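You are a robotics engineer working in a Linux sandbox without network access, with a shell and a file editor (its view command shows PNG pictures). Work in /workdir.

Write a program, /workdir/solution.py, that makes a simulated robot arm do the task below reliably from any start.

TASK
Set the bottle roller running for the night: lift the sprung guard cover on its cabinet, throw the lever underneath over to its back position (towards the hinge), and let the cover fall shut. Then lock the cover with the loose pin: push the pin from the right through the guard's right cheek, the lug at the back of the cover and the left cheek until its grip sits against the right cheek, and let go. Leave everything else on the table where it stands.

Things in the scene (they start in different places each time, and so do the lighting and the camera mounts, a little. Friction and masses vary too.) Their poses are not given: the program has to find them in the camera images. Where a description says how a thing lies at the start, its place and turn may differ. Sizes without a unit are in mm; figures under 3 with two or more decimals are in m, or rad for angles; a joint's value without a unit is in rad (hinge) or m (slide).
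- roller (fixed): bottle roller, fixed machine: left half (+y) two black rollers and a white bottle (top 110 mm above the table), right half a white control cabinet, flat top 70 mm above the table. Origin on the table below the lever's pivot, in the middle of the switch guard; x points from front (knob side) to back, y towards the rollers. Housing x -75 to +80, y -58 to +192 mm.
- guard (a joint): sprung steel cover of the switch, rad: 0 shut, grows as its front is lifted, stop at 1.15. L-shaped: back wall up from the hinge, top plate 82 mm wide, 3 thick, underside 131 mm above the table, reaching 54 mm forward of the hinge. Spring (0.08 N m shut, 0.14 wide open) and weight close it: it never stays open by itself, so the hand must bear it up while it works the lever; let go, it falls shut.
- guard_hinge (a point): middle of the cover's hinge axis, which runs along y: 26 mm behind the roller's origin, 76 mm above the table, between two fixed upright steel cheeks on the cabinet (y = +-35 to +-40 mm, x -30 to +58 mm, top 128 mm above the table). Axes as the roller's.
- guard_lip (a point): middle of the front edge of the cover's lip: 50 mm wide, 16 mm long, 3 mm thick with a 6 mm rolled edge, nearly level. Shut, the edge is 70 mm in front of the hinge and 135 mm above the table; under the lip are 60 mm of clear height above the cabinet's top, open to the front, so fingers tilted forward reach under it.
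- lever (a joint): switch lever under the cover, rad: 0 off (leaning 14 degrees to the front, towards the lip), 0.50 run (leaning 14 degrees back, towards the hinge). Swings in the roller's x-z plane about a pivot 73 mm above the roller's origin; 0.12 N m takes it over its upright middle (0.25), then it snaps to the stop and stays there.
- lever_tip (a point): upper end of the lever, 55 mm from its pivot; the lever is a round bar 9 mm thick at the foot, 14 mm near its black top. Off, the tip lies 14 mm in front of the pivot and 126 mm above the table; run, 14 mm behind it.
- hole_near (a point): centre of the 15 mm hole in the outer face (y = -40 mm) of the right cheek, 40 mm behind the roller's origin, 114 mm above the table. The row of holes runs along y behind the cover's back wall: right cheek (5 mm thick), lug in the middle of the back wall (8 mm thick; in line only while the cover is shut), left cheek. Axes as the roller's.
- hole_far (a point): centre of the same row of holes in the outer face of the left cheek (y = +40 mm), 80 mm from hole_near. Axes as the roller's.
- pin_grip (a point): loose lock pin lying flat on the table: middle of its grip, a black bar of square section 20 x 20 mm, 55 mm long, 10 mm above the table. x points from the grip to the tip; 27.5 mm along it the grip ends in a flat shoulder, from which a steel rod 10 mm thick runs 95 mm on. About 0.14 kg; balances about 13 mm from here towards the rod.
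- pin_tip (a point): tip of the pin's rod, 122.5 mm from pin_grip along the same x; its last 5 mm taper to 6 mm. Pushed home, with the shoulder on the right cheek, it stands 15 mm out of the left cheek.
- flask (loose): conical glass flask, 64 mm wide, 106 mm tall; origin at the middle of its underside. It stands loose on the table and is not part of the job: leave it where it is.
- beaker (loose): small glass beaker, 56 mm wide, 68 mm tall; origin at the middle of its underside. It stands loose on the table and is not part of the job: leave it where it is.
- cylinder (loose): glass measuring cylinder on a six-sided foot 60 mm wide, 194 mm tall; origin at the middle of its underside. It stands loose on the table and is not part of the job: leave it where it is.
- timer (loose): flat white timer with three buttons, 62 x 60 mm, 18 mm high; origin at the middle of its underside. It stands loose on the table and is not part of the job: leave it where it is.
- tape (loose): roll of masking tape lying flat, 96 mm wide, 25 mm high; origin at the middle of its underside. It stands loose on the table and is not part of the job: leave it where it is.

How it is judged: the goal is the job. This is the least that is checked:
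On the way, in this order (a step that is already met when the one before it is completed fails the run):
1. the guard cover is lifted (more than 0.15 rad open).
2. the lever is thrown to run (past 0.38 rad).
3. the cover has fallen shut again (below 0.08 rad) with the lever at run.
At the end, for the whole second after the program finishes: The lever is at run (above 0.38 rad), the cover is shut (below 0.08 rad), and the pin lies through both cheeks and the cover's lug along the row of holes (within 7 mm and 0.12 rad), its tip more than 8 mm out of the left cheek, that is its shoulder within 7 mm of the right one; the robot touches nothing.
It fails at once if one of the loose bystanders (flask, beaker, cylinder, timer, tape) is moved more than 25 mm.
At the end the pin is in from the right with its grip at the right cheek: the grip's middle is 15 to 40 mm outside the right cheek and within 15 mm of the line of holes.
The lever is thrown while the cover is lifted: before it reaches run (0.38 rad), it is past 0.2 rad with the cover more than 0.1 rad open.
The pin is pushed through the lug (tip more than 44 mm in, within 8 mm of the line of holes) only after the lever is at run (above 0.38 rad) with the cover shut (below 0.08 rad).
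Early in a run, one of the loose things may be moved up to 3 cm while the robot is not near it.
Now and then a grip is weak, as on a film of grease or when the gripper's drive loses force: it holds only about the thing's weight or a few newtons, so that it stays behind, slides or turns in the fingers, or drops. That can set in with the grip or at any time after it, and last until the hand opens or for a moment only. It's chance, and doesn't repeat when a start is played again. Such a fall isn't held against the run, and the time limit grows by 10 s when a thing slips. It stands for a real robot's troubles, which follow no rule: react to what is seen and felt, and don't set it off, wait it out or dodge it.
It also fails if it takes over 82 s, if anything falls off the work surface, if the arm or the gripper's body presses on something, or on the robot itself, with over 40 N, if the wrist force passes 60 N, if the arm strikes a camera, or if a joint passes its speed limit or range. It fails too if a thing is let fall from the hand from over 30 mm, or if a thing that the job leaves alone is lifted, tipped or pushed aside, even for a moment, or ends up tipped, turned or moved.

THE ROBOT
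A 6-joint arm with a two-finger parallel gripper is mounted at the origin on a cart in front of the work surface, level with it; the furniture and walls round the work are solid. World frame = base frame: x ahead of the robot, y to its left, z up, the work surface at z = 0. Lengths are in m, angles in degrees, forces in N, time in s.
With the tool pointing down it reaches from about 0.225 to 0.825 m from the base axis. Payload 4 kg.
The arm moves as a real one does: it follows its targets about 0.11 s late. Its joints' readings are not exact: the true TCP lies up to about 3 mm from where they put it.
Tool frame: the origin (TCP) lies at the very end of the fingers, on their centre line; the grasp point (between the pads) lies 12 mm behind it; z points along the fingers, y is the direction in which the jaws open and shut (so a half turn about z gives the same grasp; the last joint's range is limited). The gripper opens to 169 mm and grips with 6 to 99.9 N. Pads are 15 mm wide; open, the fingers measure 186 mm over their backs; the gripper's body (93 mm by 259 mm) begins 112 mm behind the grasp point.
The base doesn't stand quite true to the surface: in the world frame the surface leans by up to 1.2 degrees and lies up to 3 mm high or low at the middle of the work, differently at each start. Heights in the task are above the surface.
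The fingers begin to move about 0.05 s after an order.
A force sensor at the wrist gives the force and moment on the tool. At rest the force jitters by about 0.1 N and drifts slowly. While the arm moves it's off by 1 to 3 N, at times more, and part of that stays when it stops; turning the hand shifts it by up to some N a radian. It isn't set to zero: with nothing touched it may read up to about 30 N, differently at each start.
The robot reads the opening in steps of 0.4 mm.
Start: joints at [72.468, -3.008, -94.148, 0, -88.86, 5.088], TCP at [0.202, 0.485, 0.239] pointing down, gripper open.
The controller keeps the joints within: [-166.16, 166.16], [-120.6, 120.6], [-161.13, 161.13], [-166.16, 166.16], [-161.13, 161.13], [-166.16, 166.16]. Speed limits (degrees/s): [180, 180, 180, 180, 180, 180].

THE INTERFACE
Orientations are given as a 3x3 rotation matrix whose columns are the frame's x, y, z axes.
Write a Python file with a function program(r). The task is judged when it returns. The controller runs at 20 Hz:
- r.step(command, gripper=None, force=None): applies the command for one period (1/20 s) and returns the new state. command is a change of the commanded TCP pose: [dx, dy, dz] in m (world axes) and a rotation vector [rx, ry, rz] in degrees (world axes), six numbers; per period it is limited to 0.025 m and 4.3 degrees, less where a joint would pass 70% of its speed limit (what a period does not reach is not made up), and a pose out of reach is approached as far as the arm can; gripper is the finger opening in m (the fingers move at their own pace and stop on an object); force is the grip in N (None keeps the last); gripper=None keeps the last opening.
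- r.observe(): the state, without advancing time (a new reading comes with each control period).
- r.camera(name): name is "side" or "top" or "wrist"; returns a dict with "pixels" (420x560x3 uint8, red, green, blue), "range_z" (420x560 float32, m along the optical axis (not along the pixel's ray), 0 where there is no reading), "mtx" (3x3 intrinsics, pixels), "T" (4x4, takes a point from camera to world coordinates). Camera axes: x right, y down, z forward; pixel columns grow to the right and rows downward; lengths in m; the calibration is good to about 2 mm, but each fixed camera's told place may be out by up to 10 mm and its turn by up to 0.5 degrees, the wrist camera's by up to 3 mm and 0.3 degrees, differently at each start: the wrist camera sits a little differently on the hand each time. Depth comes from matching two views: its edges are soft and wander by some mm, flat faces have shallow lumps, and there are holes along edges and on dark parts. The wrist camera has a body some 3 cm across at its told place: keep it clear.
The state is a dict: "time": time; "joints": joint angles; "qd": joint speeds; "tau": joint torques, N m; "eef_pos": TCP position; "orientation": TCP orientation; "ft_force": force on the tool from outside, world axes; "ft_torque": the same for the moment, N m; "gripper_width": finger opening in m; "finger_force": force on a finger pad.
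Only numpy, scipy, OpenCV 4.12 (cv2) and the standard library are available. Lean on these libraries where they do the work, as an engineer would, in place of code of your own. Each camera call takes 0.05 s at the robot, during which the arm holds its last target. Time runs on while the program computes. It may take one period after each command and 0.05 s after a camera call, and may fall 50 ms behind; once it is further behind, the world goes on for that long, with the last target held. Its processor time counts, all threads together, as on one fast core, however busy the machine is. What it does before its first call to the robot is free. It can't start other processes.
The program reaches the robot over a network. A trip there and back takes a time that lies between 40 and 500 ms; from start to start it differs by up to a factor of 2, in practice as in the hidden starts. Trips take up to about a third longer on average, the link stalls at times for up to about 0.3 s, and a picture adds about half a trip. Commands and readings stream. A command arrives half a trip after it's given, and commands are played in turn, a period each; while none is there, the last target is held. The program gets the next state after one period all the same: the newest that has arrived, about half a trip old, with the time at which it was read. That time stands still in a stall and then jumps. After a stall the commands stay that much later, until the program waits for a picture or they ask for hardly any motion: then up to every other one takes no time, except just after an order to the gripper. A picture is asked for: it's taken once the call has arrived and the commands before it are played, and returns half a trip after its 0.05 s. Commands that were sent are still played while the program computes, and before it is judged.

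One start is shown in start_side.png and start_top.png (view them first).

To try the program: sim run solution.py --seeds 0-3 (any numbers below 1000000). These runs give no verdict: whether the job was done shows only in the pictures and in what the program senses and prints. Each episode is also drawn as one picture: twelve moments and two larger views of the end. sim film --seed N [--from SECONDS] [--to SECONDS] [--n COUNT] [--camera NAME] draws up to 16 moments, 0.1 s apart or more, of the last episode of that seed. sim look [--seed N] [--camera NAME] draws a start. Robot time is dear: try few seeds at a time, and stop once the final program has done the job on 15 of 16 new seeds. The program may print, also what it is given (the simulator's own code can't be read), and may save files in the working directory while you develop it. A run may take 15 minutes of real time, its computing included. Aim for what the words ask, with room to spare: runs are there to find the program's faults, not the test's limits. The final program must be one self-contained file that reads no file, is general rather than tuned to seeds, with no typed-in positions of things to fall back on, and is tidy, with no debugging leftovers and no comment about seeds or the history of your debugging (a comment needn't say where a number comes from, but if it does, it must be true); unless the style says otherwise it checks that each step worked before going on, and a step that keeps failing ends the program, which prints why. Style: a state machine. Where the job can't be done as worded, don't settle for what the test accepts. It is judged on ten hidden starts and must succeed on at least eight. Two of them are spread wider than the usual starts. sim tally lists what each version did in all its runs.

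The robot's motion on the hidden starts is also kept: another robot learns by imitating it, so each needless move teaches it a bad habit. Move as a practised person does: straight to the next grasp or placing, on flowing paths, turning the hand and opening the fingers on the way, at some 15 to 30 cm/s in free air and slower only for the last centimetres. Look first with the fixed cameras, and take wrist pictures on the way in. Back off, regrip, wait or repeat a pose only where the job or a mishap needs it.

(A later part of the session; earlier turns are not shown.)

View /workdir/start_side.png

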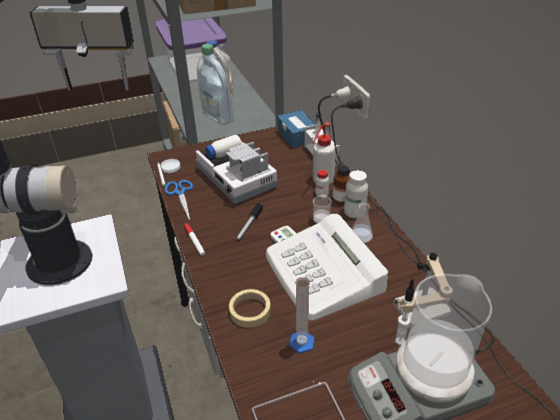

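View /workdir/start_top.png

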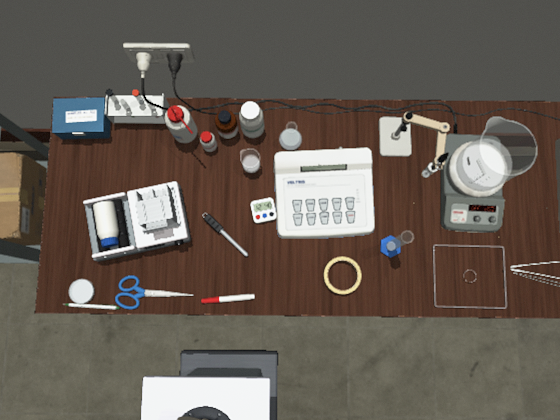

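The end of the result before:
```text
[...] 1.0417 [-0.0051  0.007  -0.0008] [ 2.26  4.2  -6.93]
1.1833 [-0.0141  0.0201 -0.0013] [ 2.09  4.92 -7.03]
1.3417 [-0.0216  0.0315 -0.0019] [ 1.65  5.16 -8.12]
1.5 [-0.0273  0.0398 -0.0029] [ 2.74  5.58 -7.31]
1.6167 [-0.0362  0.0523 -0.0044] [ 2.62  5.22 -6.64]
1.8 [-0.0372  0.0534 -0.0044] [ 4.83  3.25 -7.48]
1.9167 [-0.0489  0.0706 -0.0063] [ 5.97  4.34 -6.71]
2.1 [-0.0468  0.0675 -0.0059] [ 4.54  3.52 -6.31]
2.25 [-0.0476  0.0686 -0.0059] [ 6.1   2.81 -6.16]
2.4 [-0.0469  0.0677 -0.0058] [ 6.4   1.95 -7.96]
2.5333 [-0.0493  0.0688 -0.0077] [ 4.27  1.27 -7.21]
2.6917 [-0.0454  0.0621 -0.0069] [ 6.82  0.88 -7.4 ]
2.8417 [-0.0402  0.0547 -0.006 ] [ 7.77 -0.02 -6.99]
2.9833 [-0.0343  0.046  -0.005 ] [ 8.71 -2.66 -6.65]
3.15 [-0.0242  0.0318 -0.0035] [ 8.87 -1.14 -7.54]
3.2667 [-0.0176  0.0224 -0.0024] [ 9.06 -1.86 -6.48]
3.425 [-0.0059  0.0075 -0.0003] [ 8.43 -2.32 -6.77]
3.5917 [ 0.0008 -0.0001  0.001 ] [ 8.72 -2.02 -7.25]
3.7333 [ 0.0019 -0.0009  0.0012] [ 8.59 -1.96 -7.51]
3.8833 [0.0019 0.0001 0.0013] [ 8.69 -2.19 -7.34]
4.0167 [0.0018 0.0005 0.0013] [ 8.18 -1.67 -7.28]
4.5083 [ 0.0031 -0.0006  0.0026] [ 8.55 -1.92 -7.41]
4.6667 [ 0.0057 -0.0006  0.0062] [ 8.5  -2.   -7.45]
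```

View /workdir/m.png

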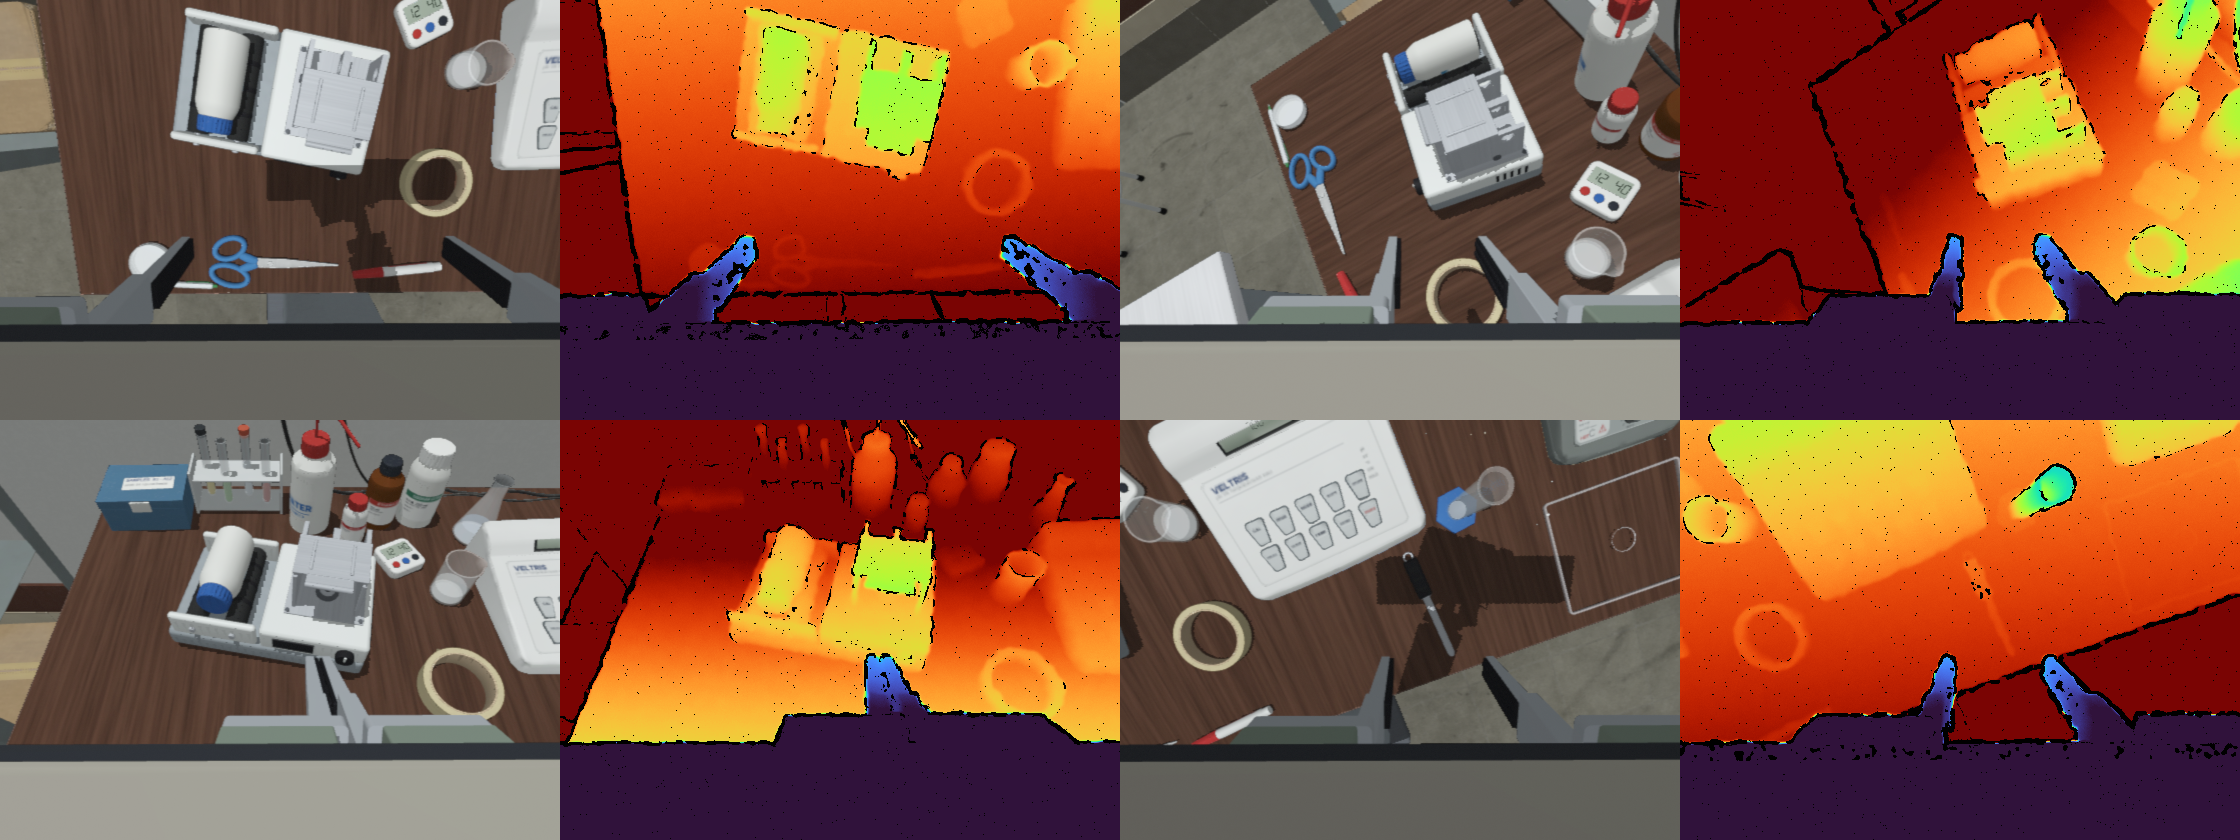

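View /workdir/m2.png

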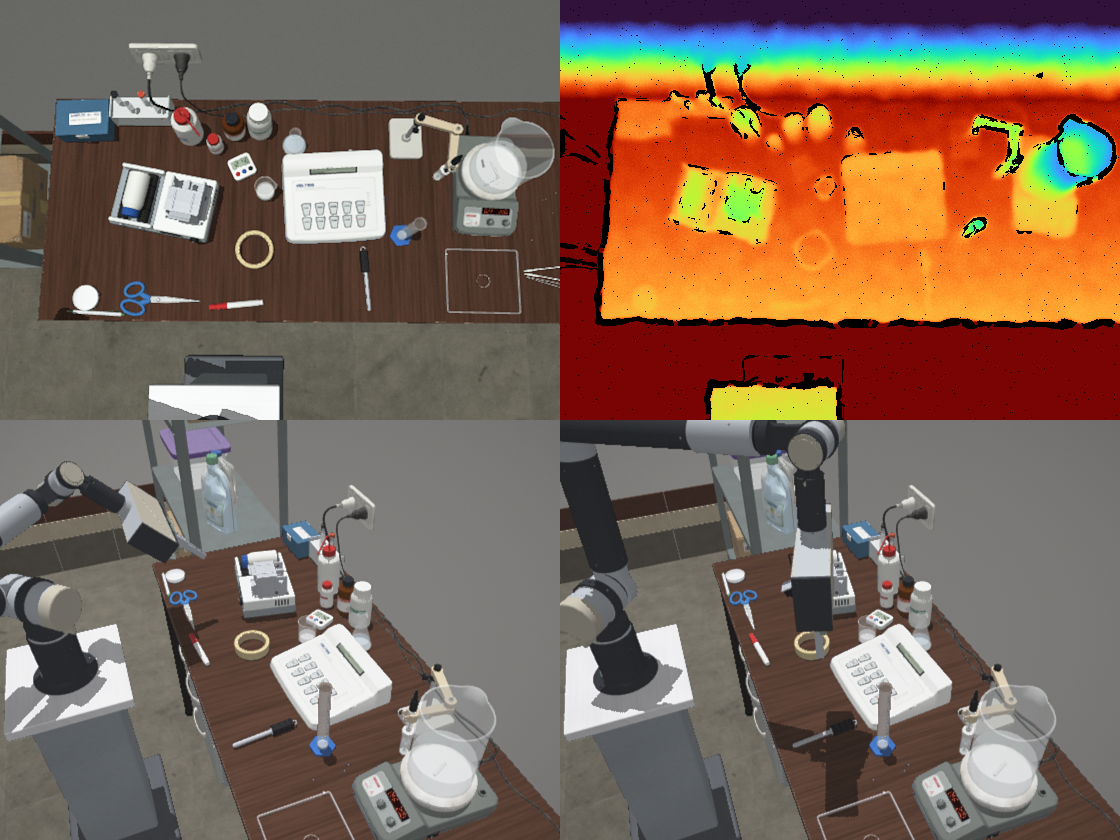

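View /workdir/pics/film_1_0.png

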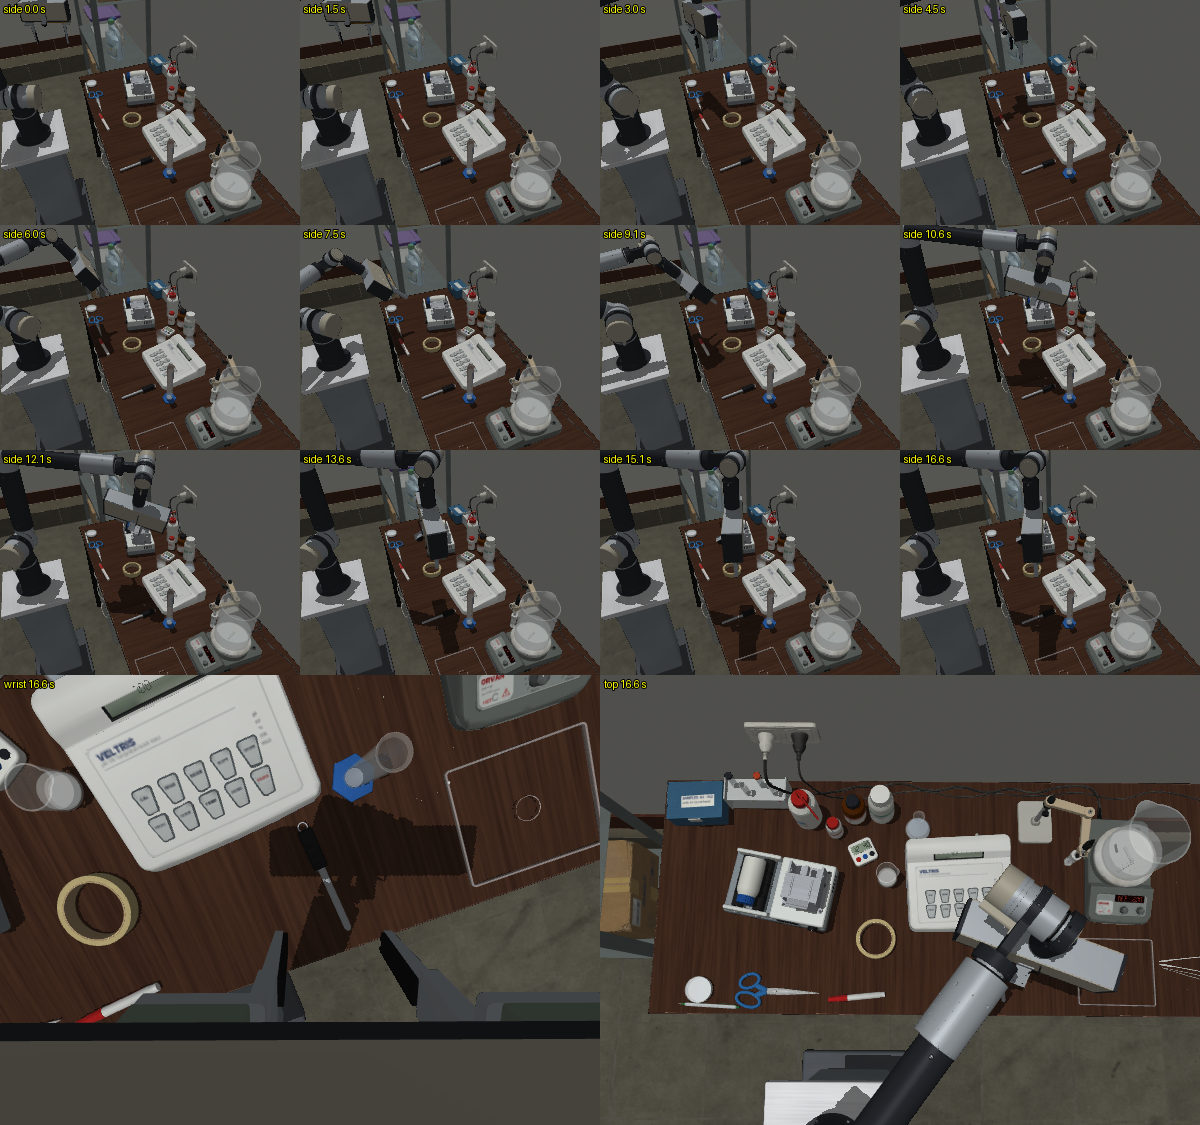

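```bash
cd /workdir; cat > dev/v2.py <<'E'
import pickle,cv2,numpy as np
from scipy.optimize import least_squares
from scipy.spatial.transform import Rotation as Ro
p,log=pickle.load(open('data/e1.pkl','rb'))
Z=lambda im,x,y,w,h,s:cv2.resize(im[y:y+h,x:x+w,::-1],None,fx=s,fy=s,interpolation=cv2.INTER_CUBIC)
a=Z(p['a']['pixels'],260,25,150,160,4);b=Z(p['b']['pixels'],255,100,150,160,4);c=Z(p['c']['pixels'],280,55,150,160,4)
d=Z(p['d']['pixels'],250,115,150,160,4);e=Z(p['b']['pixels'],255,200,150,160,4);f=Z(p['bside']['pixels'],100,80,150,160,4)
cv2.imwrite('m.png',np.vstack([np.hstack([a,b,c]),np.hstack([d,e,f])]))
# screw fit
S=[s for s,_ in log[::4]]
Q=np.radians([s['joints'] for s in S]);P=np.array([s['eef_pos'] for s in S]);R=np.array([s['orientation'] for s in S])
import itertools
best=[]
ax=np.eye(3)
for a4 in (0,2):
 for sg in itertools.product((1,-1),repeat=5):
  A=[ax[2],sg[0]*ax[1],sg[1]*ax[1],sg[2]*ax[a4],sg[3]*ax[1],sg[4]*ax[a4]]
  M=Ro.identity(len(Q))
  for i in range(6): M=M*Ro.from_rotvec(Q[:,i:i+1]*A[i])
  E=M.inv()*Ro.from_matrix(R);best.append(((E*E.mean().inv()).magnitude().mean(),A,E.mean().as_matrix()))
best.sort(key=lambda t:t[0]);print(best[0],best[1][0])
A=best[0][1];M=Ro.identity(len(Q));cols=[np.tile(np.eye(3),(len(Q),1,1))]
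for i in range(6): M=M*Ro.from_rotvec(Q[:,i:i+1]*A[i]);cols.append(M.as_matrix())
J=np.concatenate(cols,2).reshape(-1,21);x=np.linalg.lstsq(J,P.ravel(),rcond=1e-6)[0];print(x.reshape(7,3).round(4),np.abs(J@x-P.ravel()).max())
E
python3 dev/v2.py
```

View /workdir/m.png

```text
(np.float64(2.7410480075313145e-16), [array([0., 0., 1.]), array([0., 1., 0.]), array([-0., -1., -0.]), array([0., 0., 1.]), array([-0., -1., -0.]), array([0., 0., 1.])], array([[-1.00000000e+00, -1.24755449e-16, -5.21713276e-17],
       [ 1.24755449e-16, -1.00000000e+00,  3.25432870e-33],
       [-5.21713276e-17, -3.25432870e-33,  1.00000000e+00]])) 0.09253843218523805
[[-0.      0.      0.1171]
 [ 0.      0.002   0.1171]
 [ 0.      0.002   0.4069]
 [-0.      0.002   0.2722]
 [-0.     -0.0263  0.2722]
 [ 0.     -0.0263  0.1956]
 [-0.     -0.      0.1956]] 8.881784197001252e-16
```

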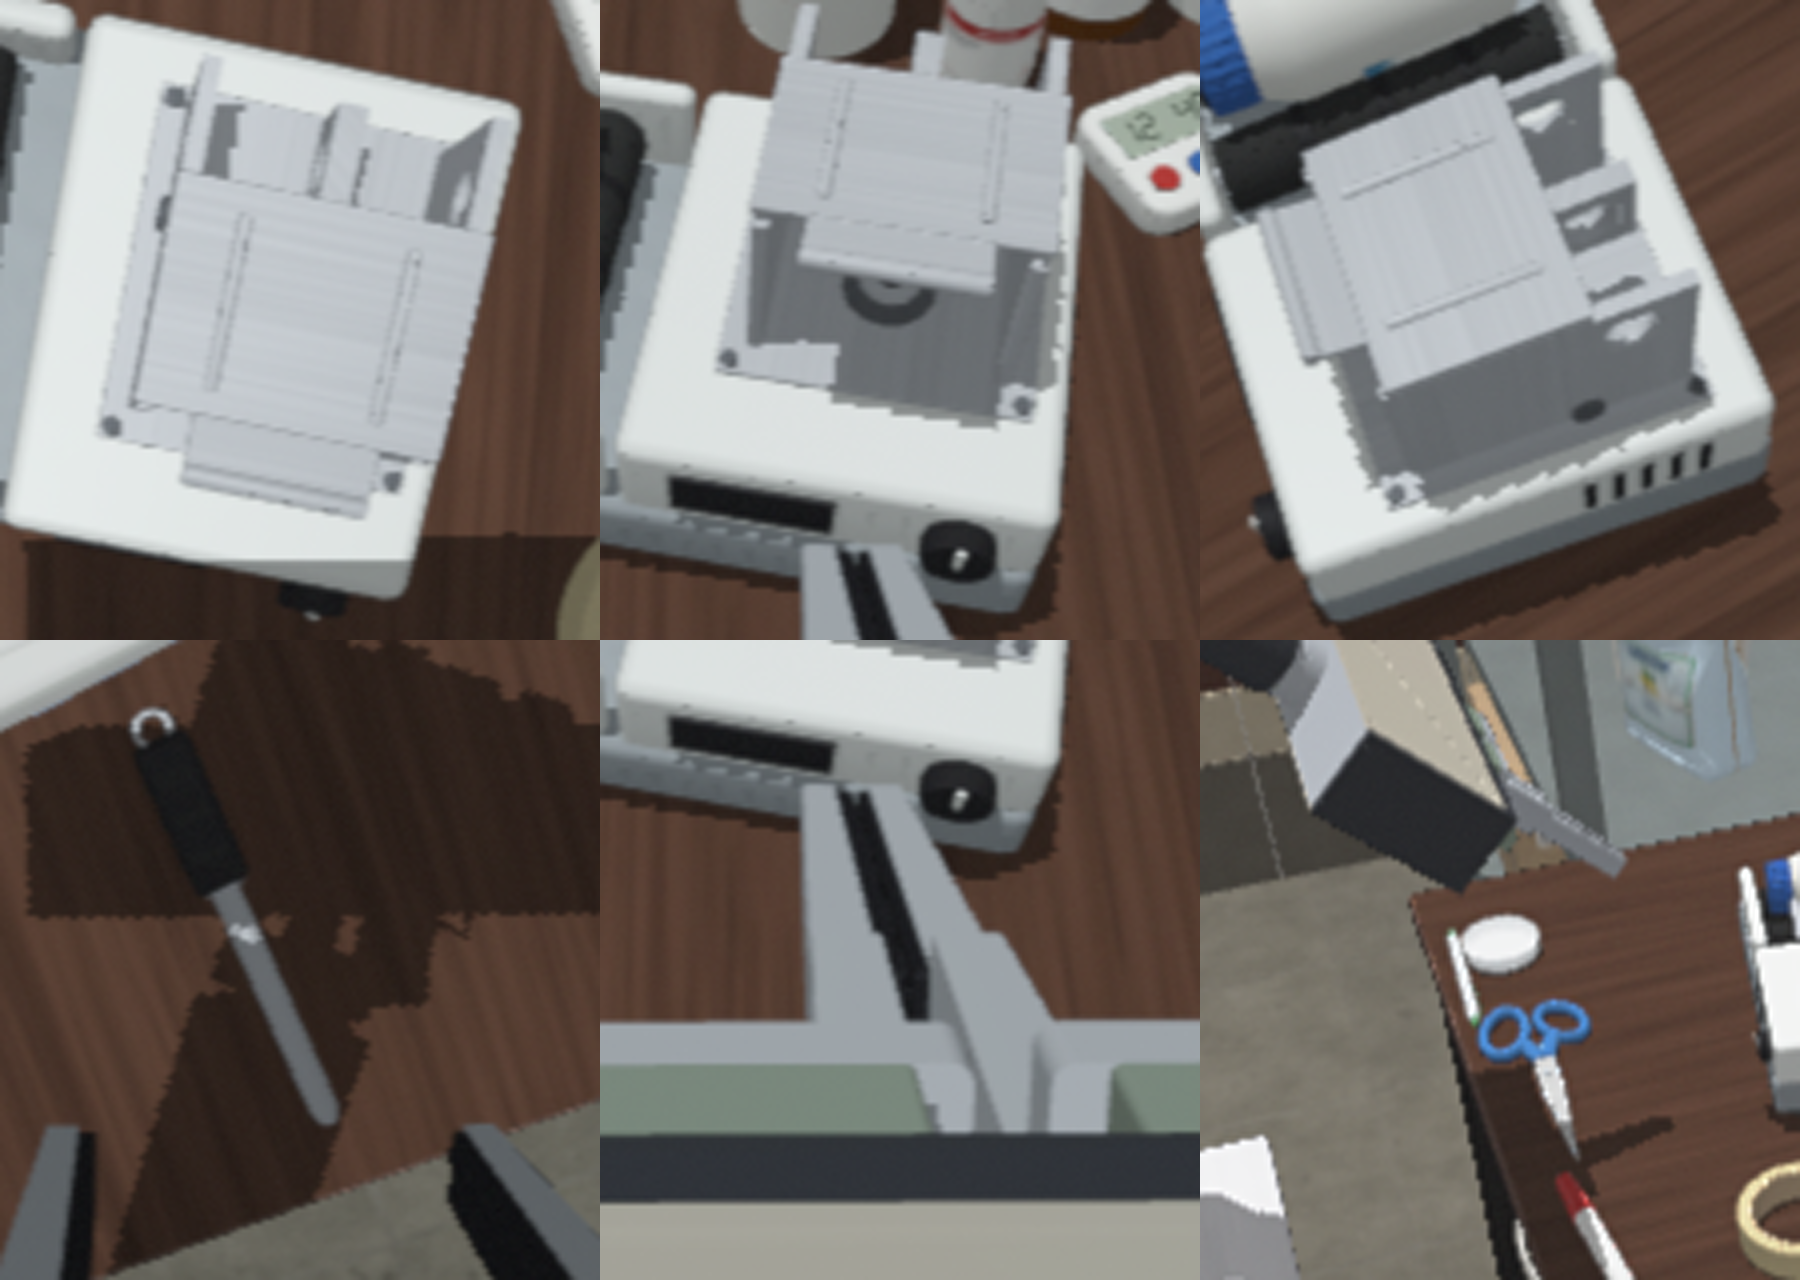

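```bash
cd /workdir; cat > dev/e2.py <<'E'
import numpy as np, pickle, glob
def program(r):
    d={n:r.camera(n) for n in ('top','side')}
    k=len(glob.glob('/workdir/data/f_*.pkl'))
    import hashlib
    h=hashlib.md5(d['top']['T'].tobytes()).hexdigest()[:6]
    pickle.dump(d,open(f'/workdir/data/f_{h}.pkl','wb'));print(h,r.observe()['time'])
E
sim run dev/e2.py --seeds 0-19 > data/e2.txt; grep -A3 ^seed data/e2.txt | grep -v -e peaks -e printed -e drawn -e '^--' | paste - - | head -30
```

```text
seed 0: ran (1.92 s)	    8b5323 0.5417
seed 1: ran (1.69 s)	    5b3efe 0.325
seed 2: ran (1.84 s)	    895591 0.475
seed 3: ran (1.89 s)	    854849 0.5167
seed 4: ran (1.72 s)	    e6b32e 0.3833
seed 5: ran (2.08 s)	    5bcee7 0.7083
seed 6: ran (1.76 s, 0.06 s of it while the program computed)	    1d048b 0.4083
seed 7: ran (2.05 s, 0.1 s of it while the program computed)	    3f827a 0.6667
seed 8: ran (1.75 s)	    24d854 0.3833
seed 9: ran (1.72 s)	    ab2940 0.375
seed 10: ran (1.8 s)	    17c211 0.4417
seed 11: ran (1.91 s)	    babdf6 0.5083
seed 12: ran (1.72 s)	    cdac25 0.3583
seed 13: ran (1.87 s)	    46e553 0.475
seed 14: ran (1.86 s)	    def17e 0.4667
seed 15: ran (1.92 s)	    791951 0.525
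seed 16: ran (1.73 s)	    615590 0.3833
seed 17: ran (1.95 s, 0.1 s of it while the program computed)	    9fd469 0.5833
seed 18: ran (1.77 s)	    9f054d 0.4167
seed 19: ran (1.91 s)	    b00d79 0.5417
```

```bash
cd /workdir; python3 - <<'E'
import re,os
for s,h in re.findall(r'seed (\d+): ran.*?printed:\s+(\w+)',open('data/e2.txt').read(),re.S): os.rename(f'data/f_{h}.pkl',f'data/F{s}.pkl')
import pickle,cv2,numpy as np
im=[]
for s in range(20):
    a=pickle.load(open(f'data/F{s}.pkl','rb'))['top']['pixels'][70:340,40:480,::-1].copy();cv2.putText(a,str(s),(5,20),0,.7,(0,255,255),2);im.append(a)
cv2.imwrite('m.png',np.vstack([np.hstack(im[i:i+4]) for i in range(0,20,4)]))
def cloud(c):
    K,T,z=c['mtx'],c['T'],c['range_z'];v,u=np.indices(z.shape)
    return np.dstack([(u-K[0,2])/K[0,0]*z,(v-K[1,2])/K[1,1]*z,z])@T[:3,:3].T+T[:3,3]
rows=[]
for s in (0,1,7):
    d=pickle.load(open(f'data/F{s}.pkl','rb'));row=[]
    for n in ('top','side'):
        P=cloud(d[n])[d[n]['range_z']>0];g=.004
        i=((.95-P[:,0])/g).astype(int);j=((.5-P[:,1])/g).astype(int);m=(i>=0)&(i<180)&(j>=0)&(j<300)&(P[:,2]>-.03)
        H=np.full((180,300),-.03);np.maximum.at(H,(i[m],j[m]),P[m,2])
        v=cv2.applyColorMap((np.clip((H+.03)/.3,0,1)*255).astype(np.uint8),cv2.COLORMAP_TURBO)
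        row.append(cv2.resize(v,None,fx=3,fy=3,interpolation=0))
    rows.append(np.hstack(row))
cv2.imwrite('m2.png',np.vstack(rows))
E
```

View /workdir/m.png

View /workdir/m2.png

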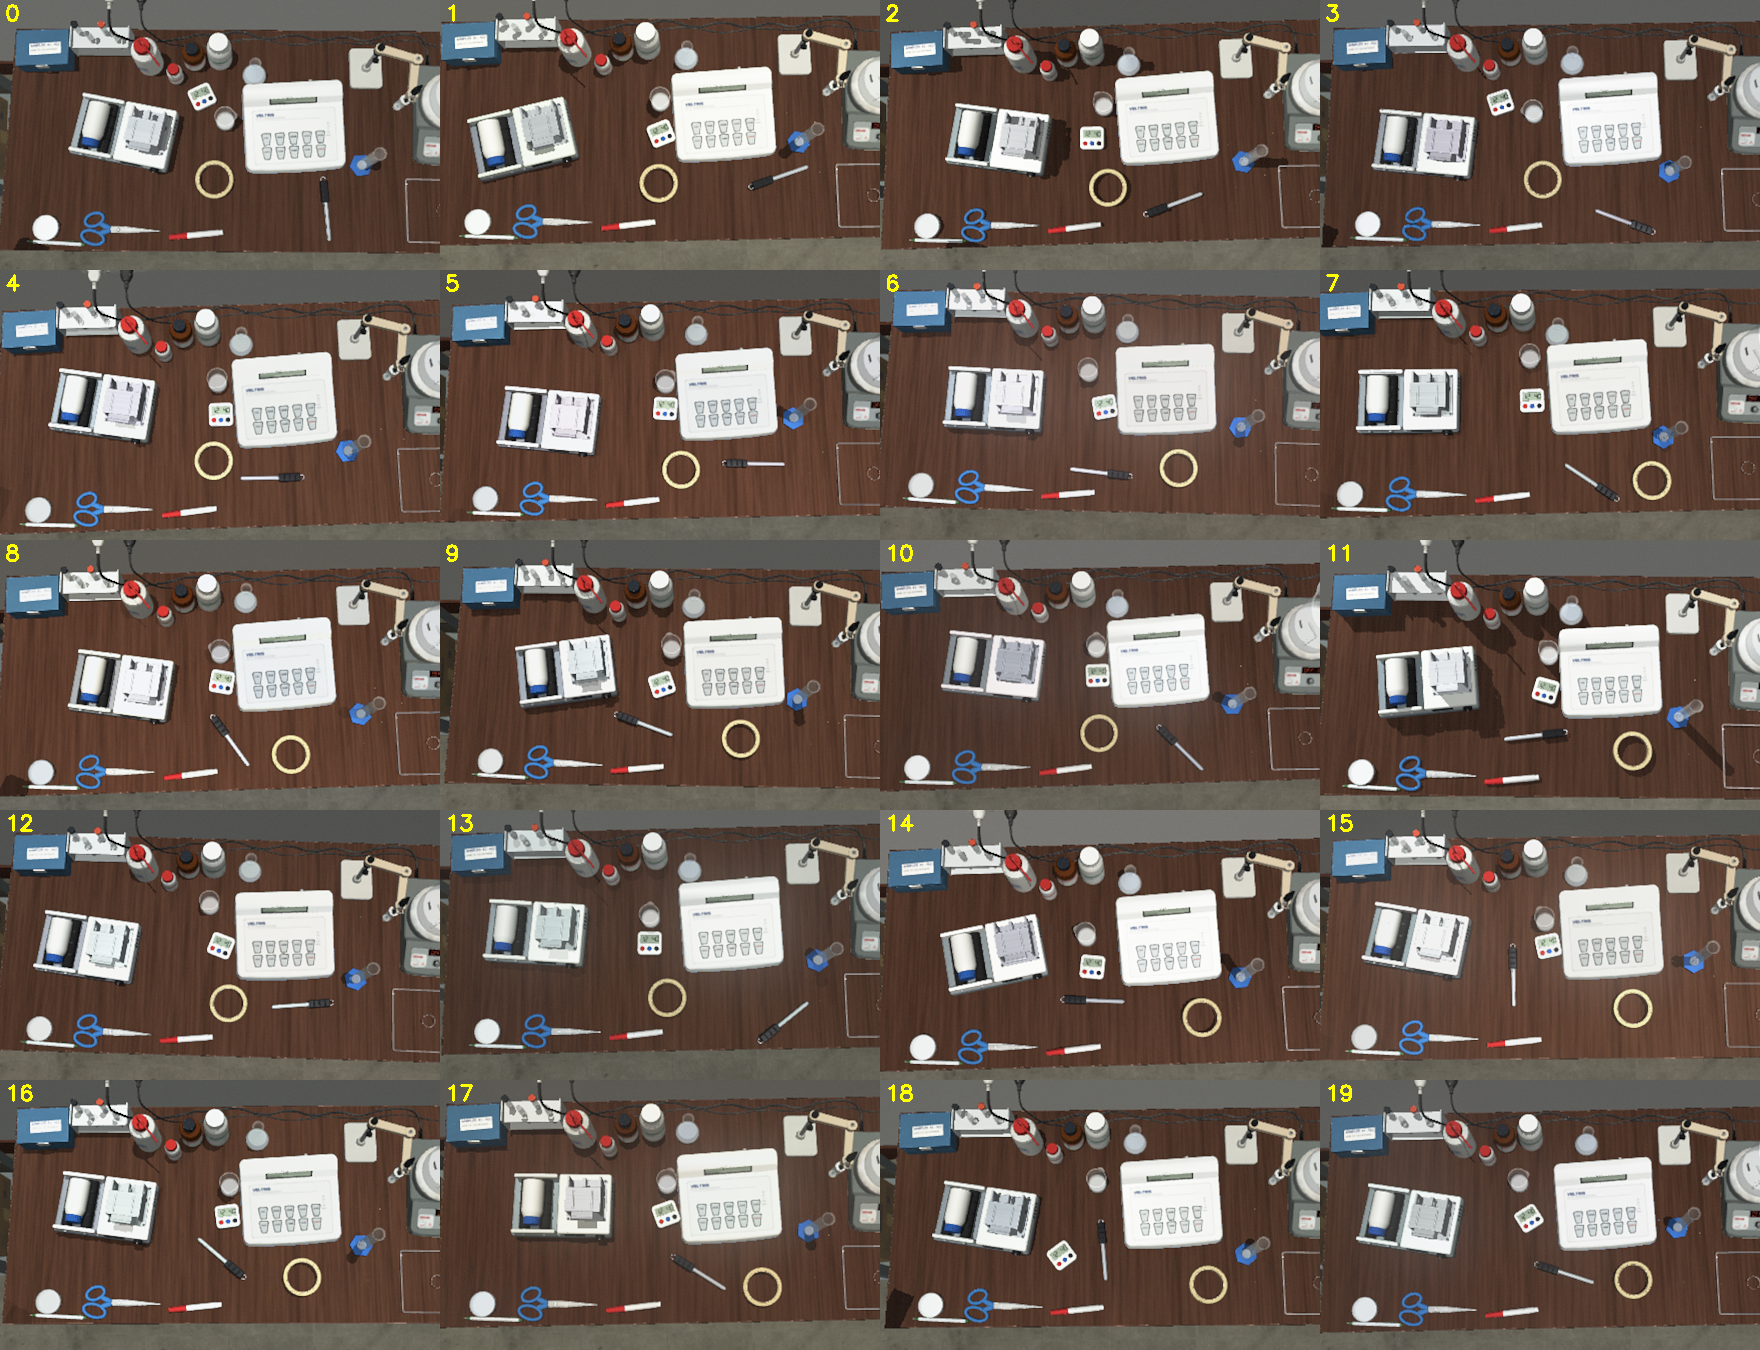

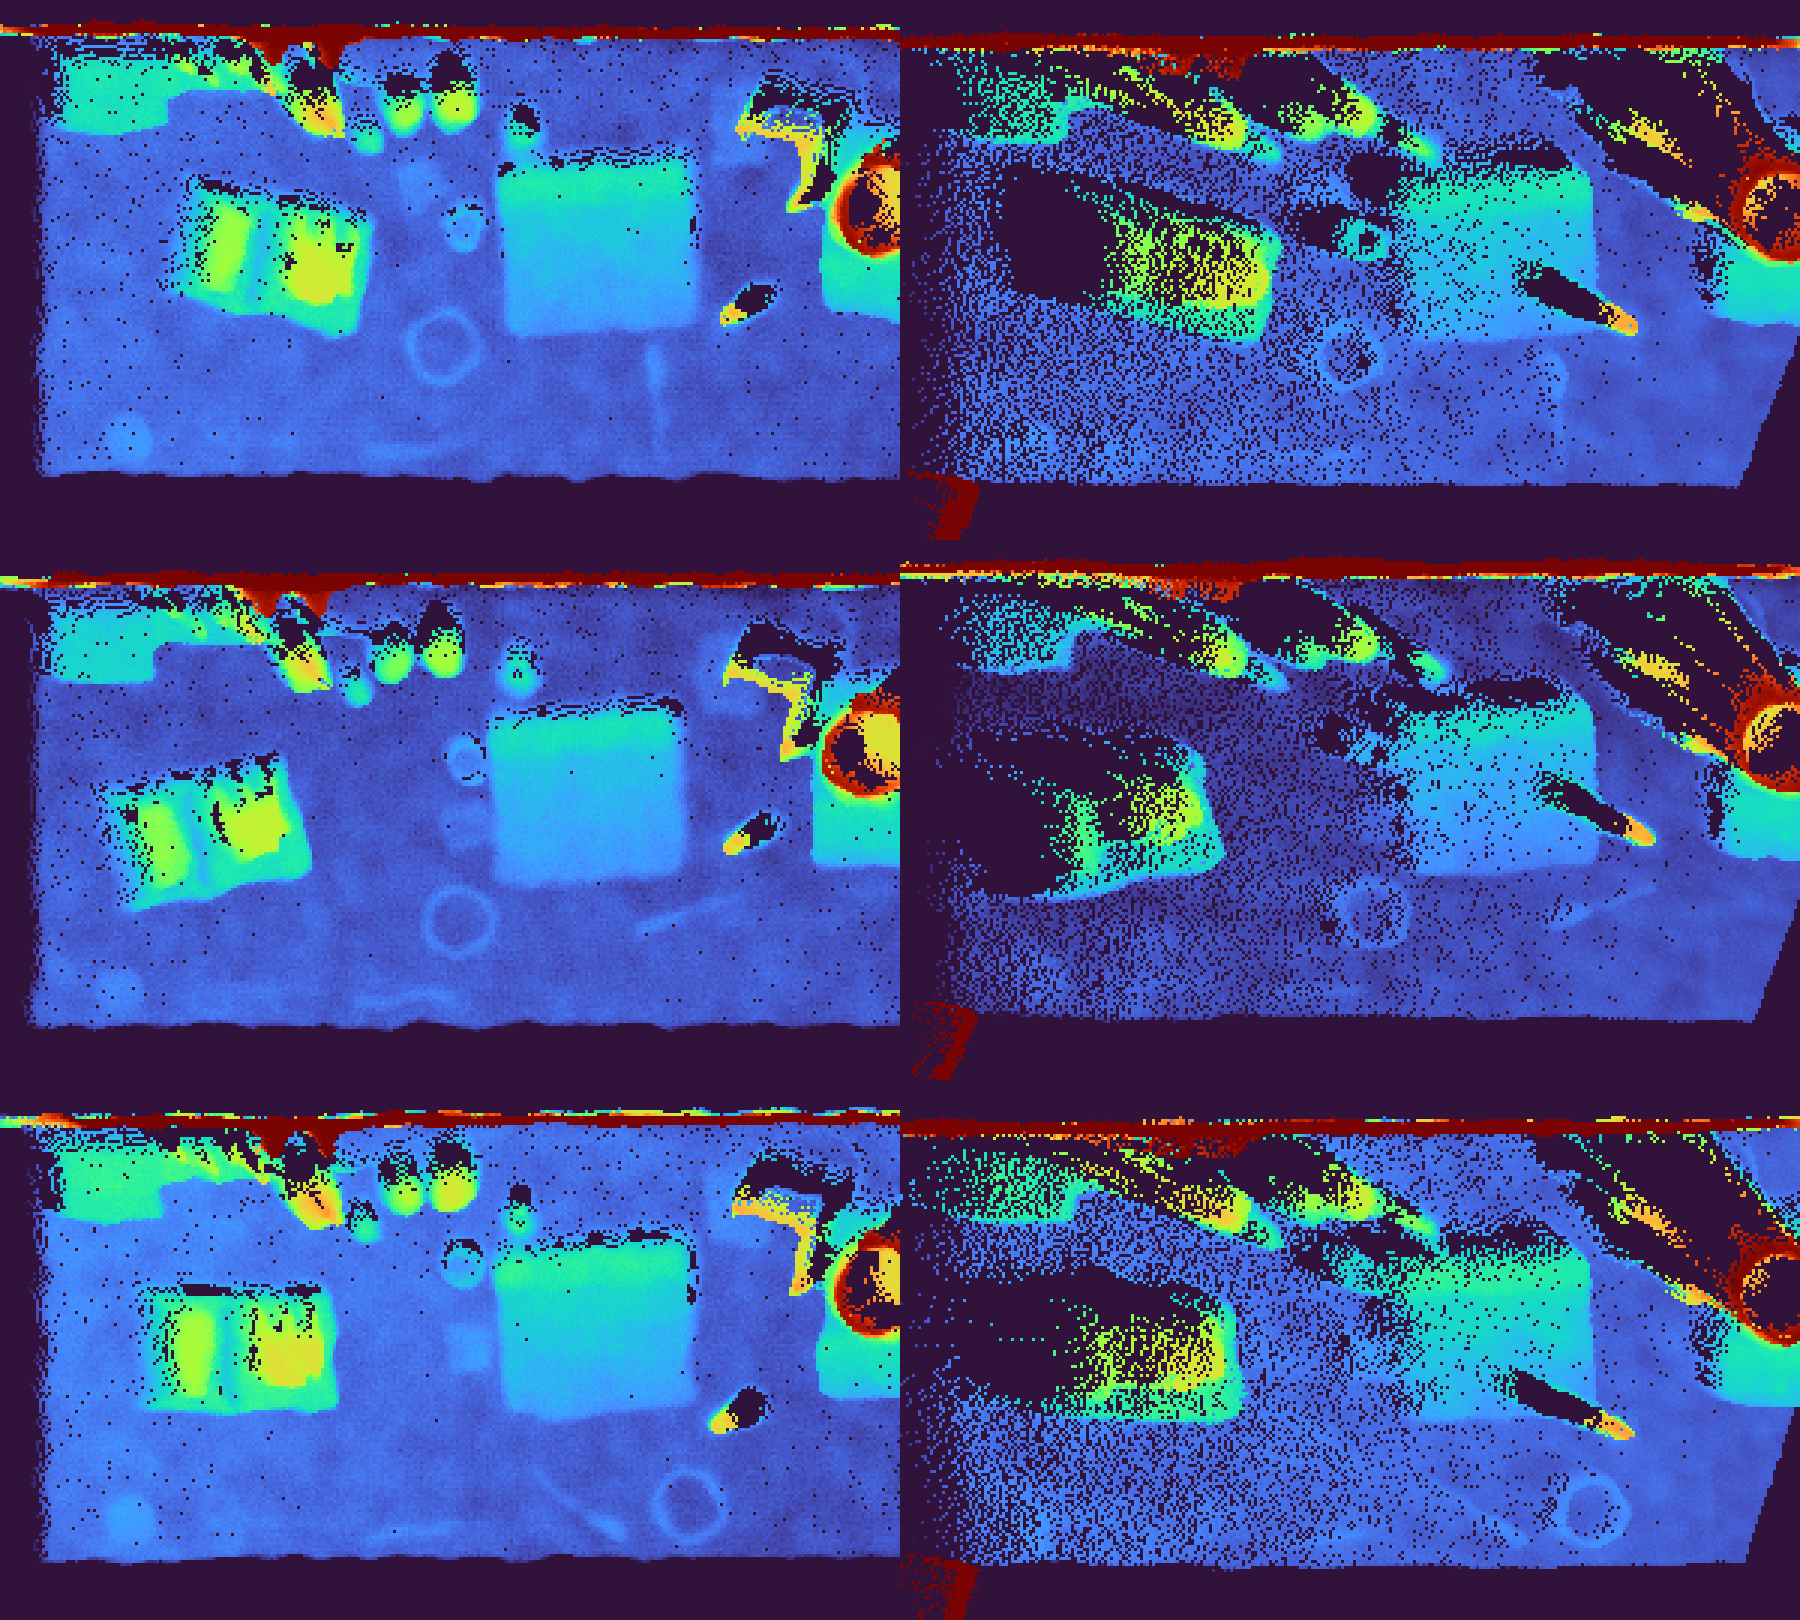

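```bash
cd /workdir; cat > dev/v3.py <<'E'
import pickle,cv2,numpy as np
p,log=pickle.load(open('data/e1.pkl','rb'))
def cloud(c):
    K,T,z=c['mtx'],c['T'],c['range_z'];v,u=np.indices(z.shape)
    return np.dstack([(u-K[0,2])/K[0,0]*z,(v-K[1,2])/K[1,1]*z,z])@T[:3,:3].T+T[:3,3]
def plane(P):
    P=P[(abs(P[:,2])<.03)&(P[:,0]>.33)&(P[:,0]<.85)][::7];A=np.c_[P[:,:2]-[.55,0],np.ones(len(P))];m=np.ones(len(P),bool)
    for t in (.01,.006,.004,.003,.003):
        c=np.linalg.lstsq(A[m],P[m,2],rcond=None)[0];m=abs(A@c-P[:,2])<t
    return c,(A@c-P[:,2])[m].std()
rows=[]
for k in ('top','side','a','b','c','d'):
    P=cloud(p[k]);c,sd=plane(P[p[k]['range_z']>0]);print(k,np.degrees(c[:2]),c[2],sd)
    if k not in 'abc':continue
    h=P[...,2]-((P[...,0]-.55)*c[0]+P[...,1]*c[1]+c[2])
    row=[]
    yaw=np.radians(-11);o=np.array([.558,.066])
    i,j=np.indices((600,560));lx=(300-i)*.0003;ly=(280-j)*.0003
    X=o[0]+lx*np.cos(yaw)-ly*np.sin(yaw);Y=o[1]+lx*np.sin(yaw)+ly*np.cos(yaw)
    for hh in (.134,.072):
        W=np.dstack([X,Y,(X-.55)*c[0]+Y*c[1]+c[2]+hh]);T=p[k]['T'];C=(W-T[:3,3])@T[:3,:3]@p[k]['mtx'].T
        u=(C[...,0]/C[...,2]).astype('f');v=(C[...,1]/C[...,2]).astype('f')
        row.append(cv2.remap(p[k]['pixels'][...,::-1].copy(),u,v,cv2.INTER_CUBIC))
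        if hh>.1:
            H=cv2.remap(h.astype('f'),u,v,0);d=cv2.applyColorMap((np.clip((H-.124)/.02,0,1)*255).astype(np.uint8),cv2.COLORMAP_TURBO);d[H>.2]=0;row.append(cv2.addWeighted(d,.7,row[0],.3,0))
    for im in row:
        for t in range(-8,9):
            for s in range(-8,9): cv2.circle(im,(int(280+t*100/3),int(300+s*100/3)),1,(0,0,255) if s and t else (0,255,0),-1)
    rows.append(np.hstack(row))
cv2.imwrite('m.png',np.vstack(rows))
E
python3 dev/v3.py
```

View /workdir/m.png

```text
top [-0.16395176  0.66839346] 0.003878314205084577 0.0016642121396956062
side [-0.31700664  0.86528566] 0.006216098396994203 0.0016673573872511371
a [-0.21879338  0.94770395] 0.0026072409425988126 0.0010218554496745364
b [-0.18497609  0.70183901] 0.0018884442902379127 0.0009953891399442844
c [-0.32400244  0.82586498] 0.003304906522425126 0.0010405413749212996
d [-0.02558881  1.03760688] 0.006023972392185478 0.0010196707626718808
```

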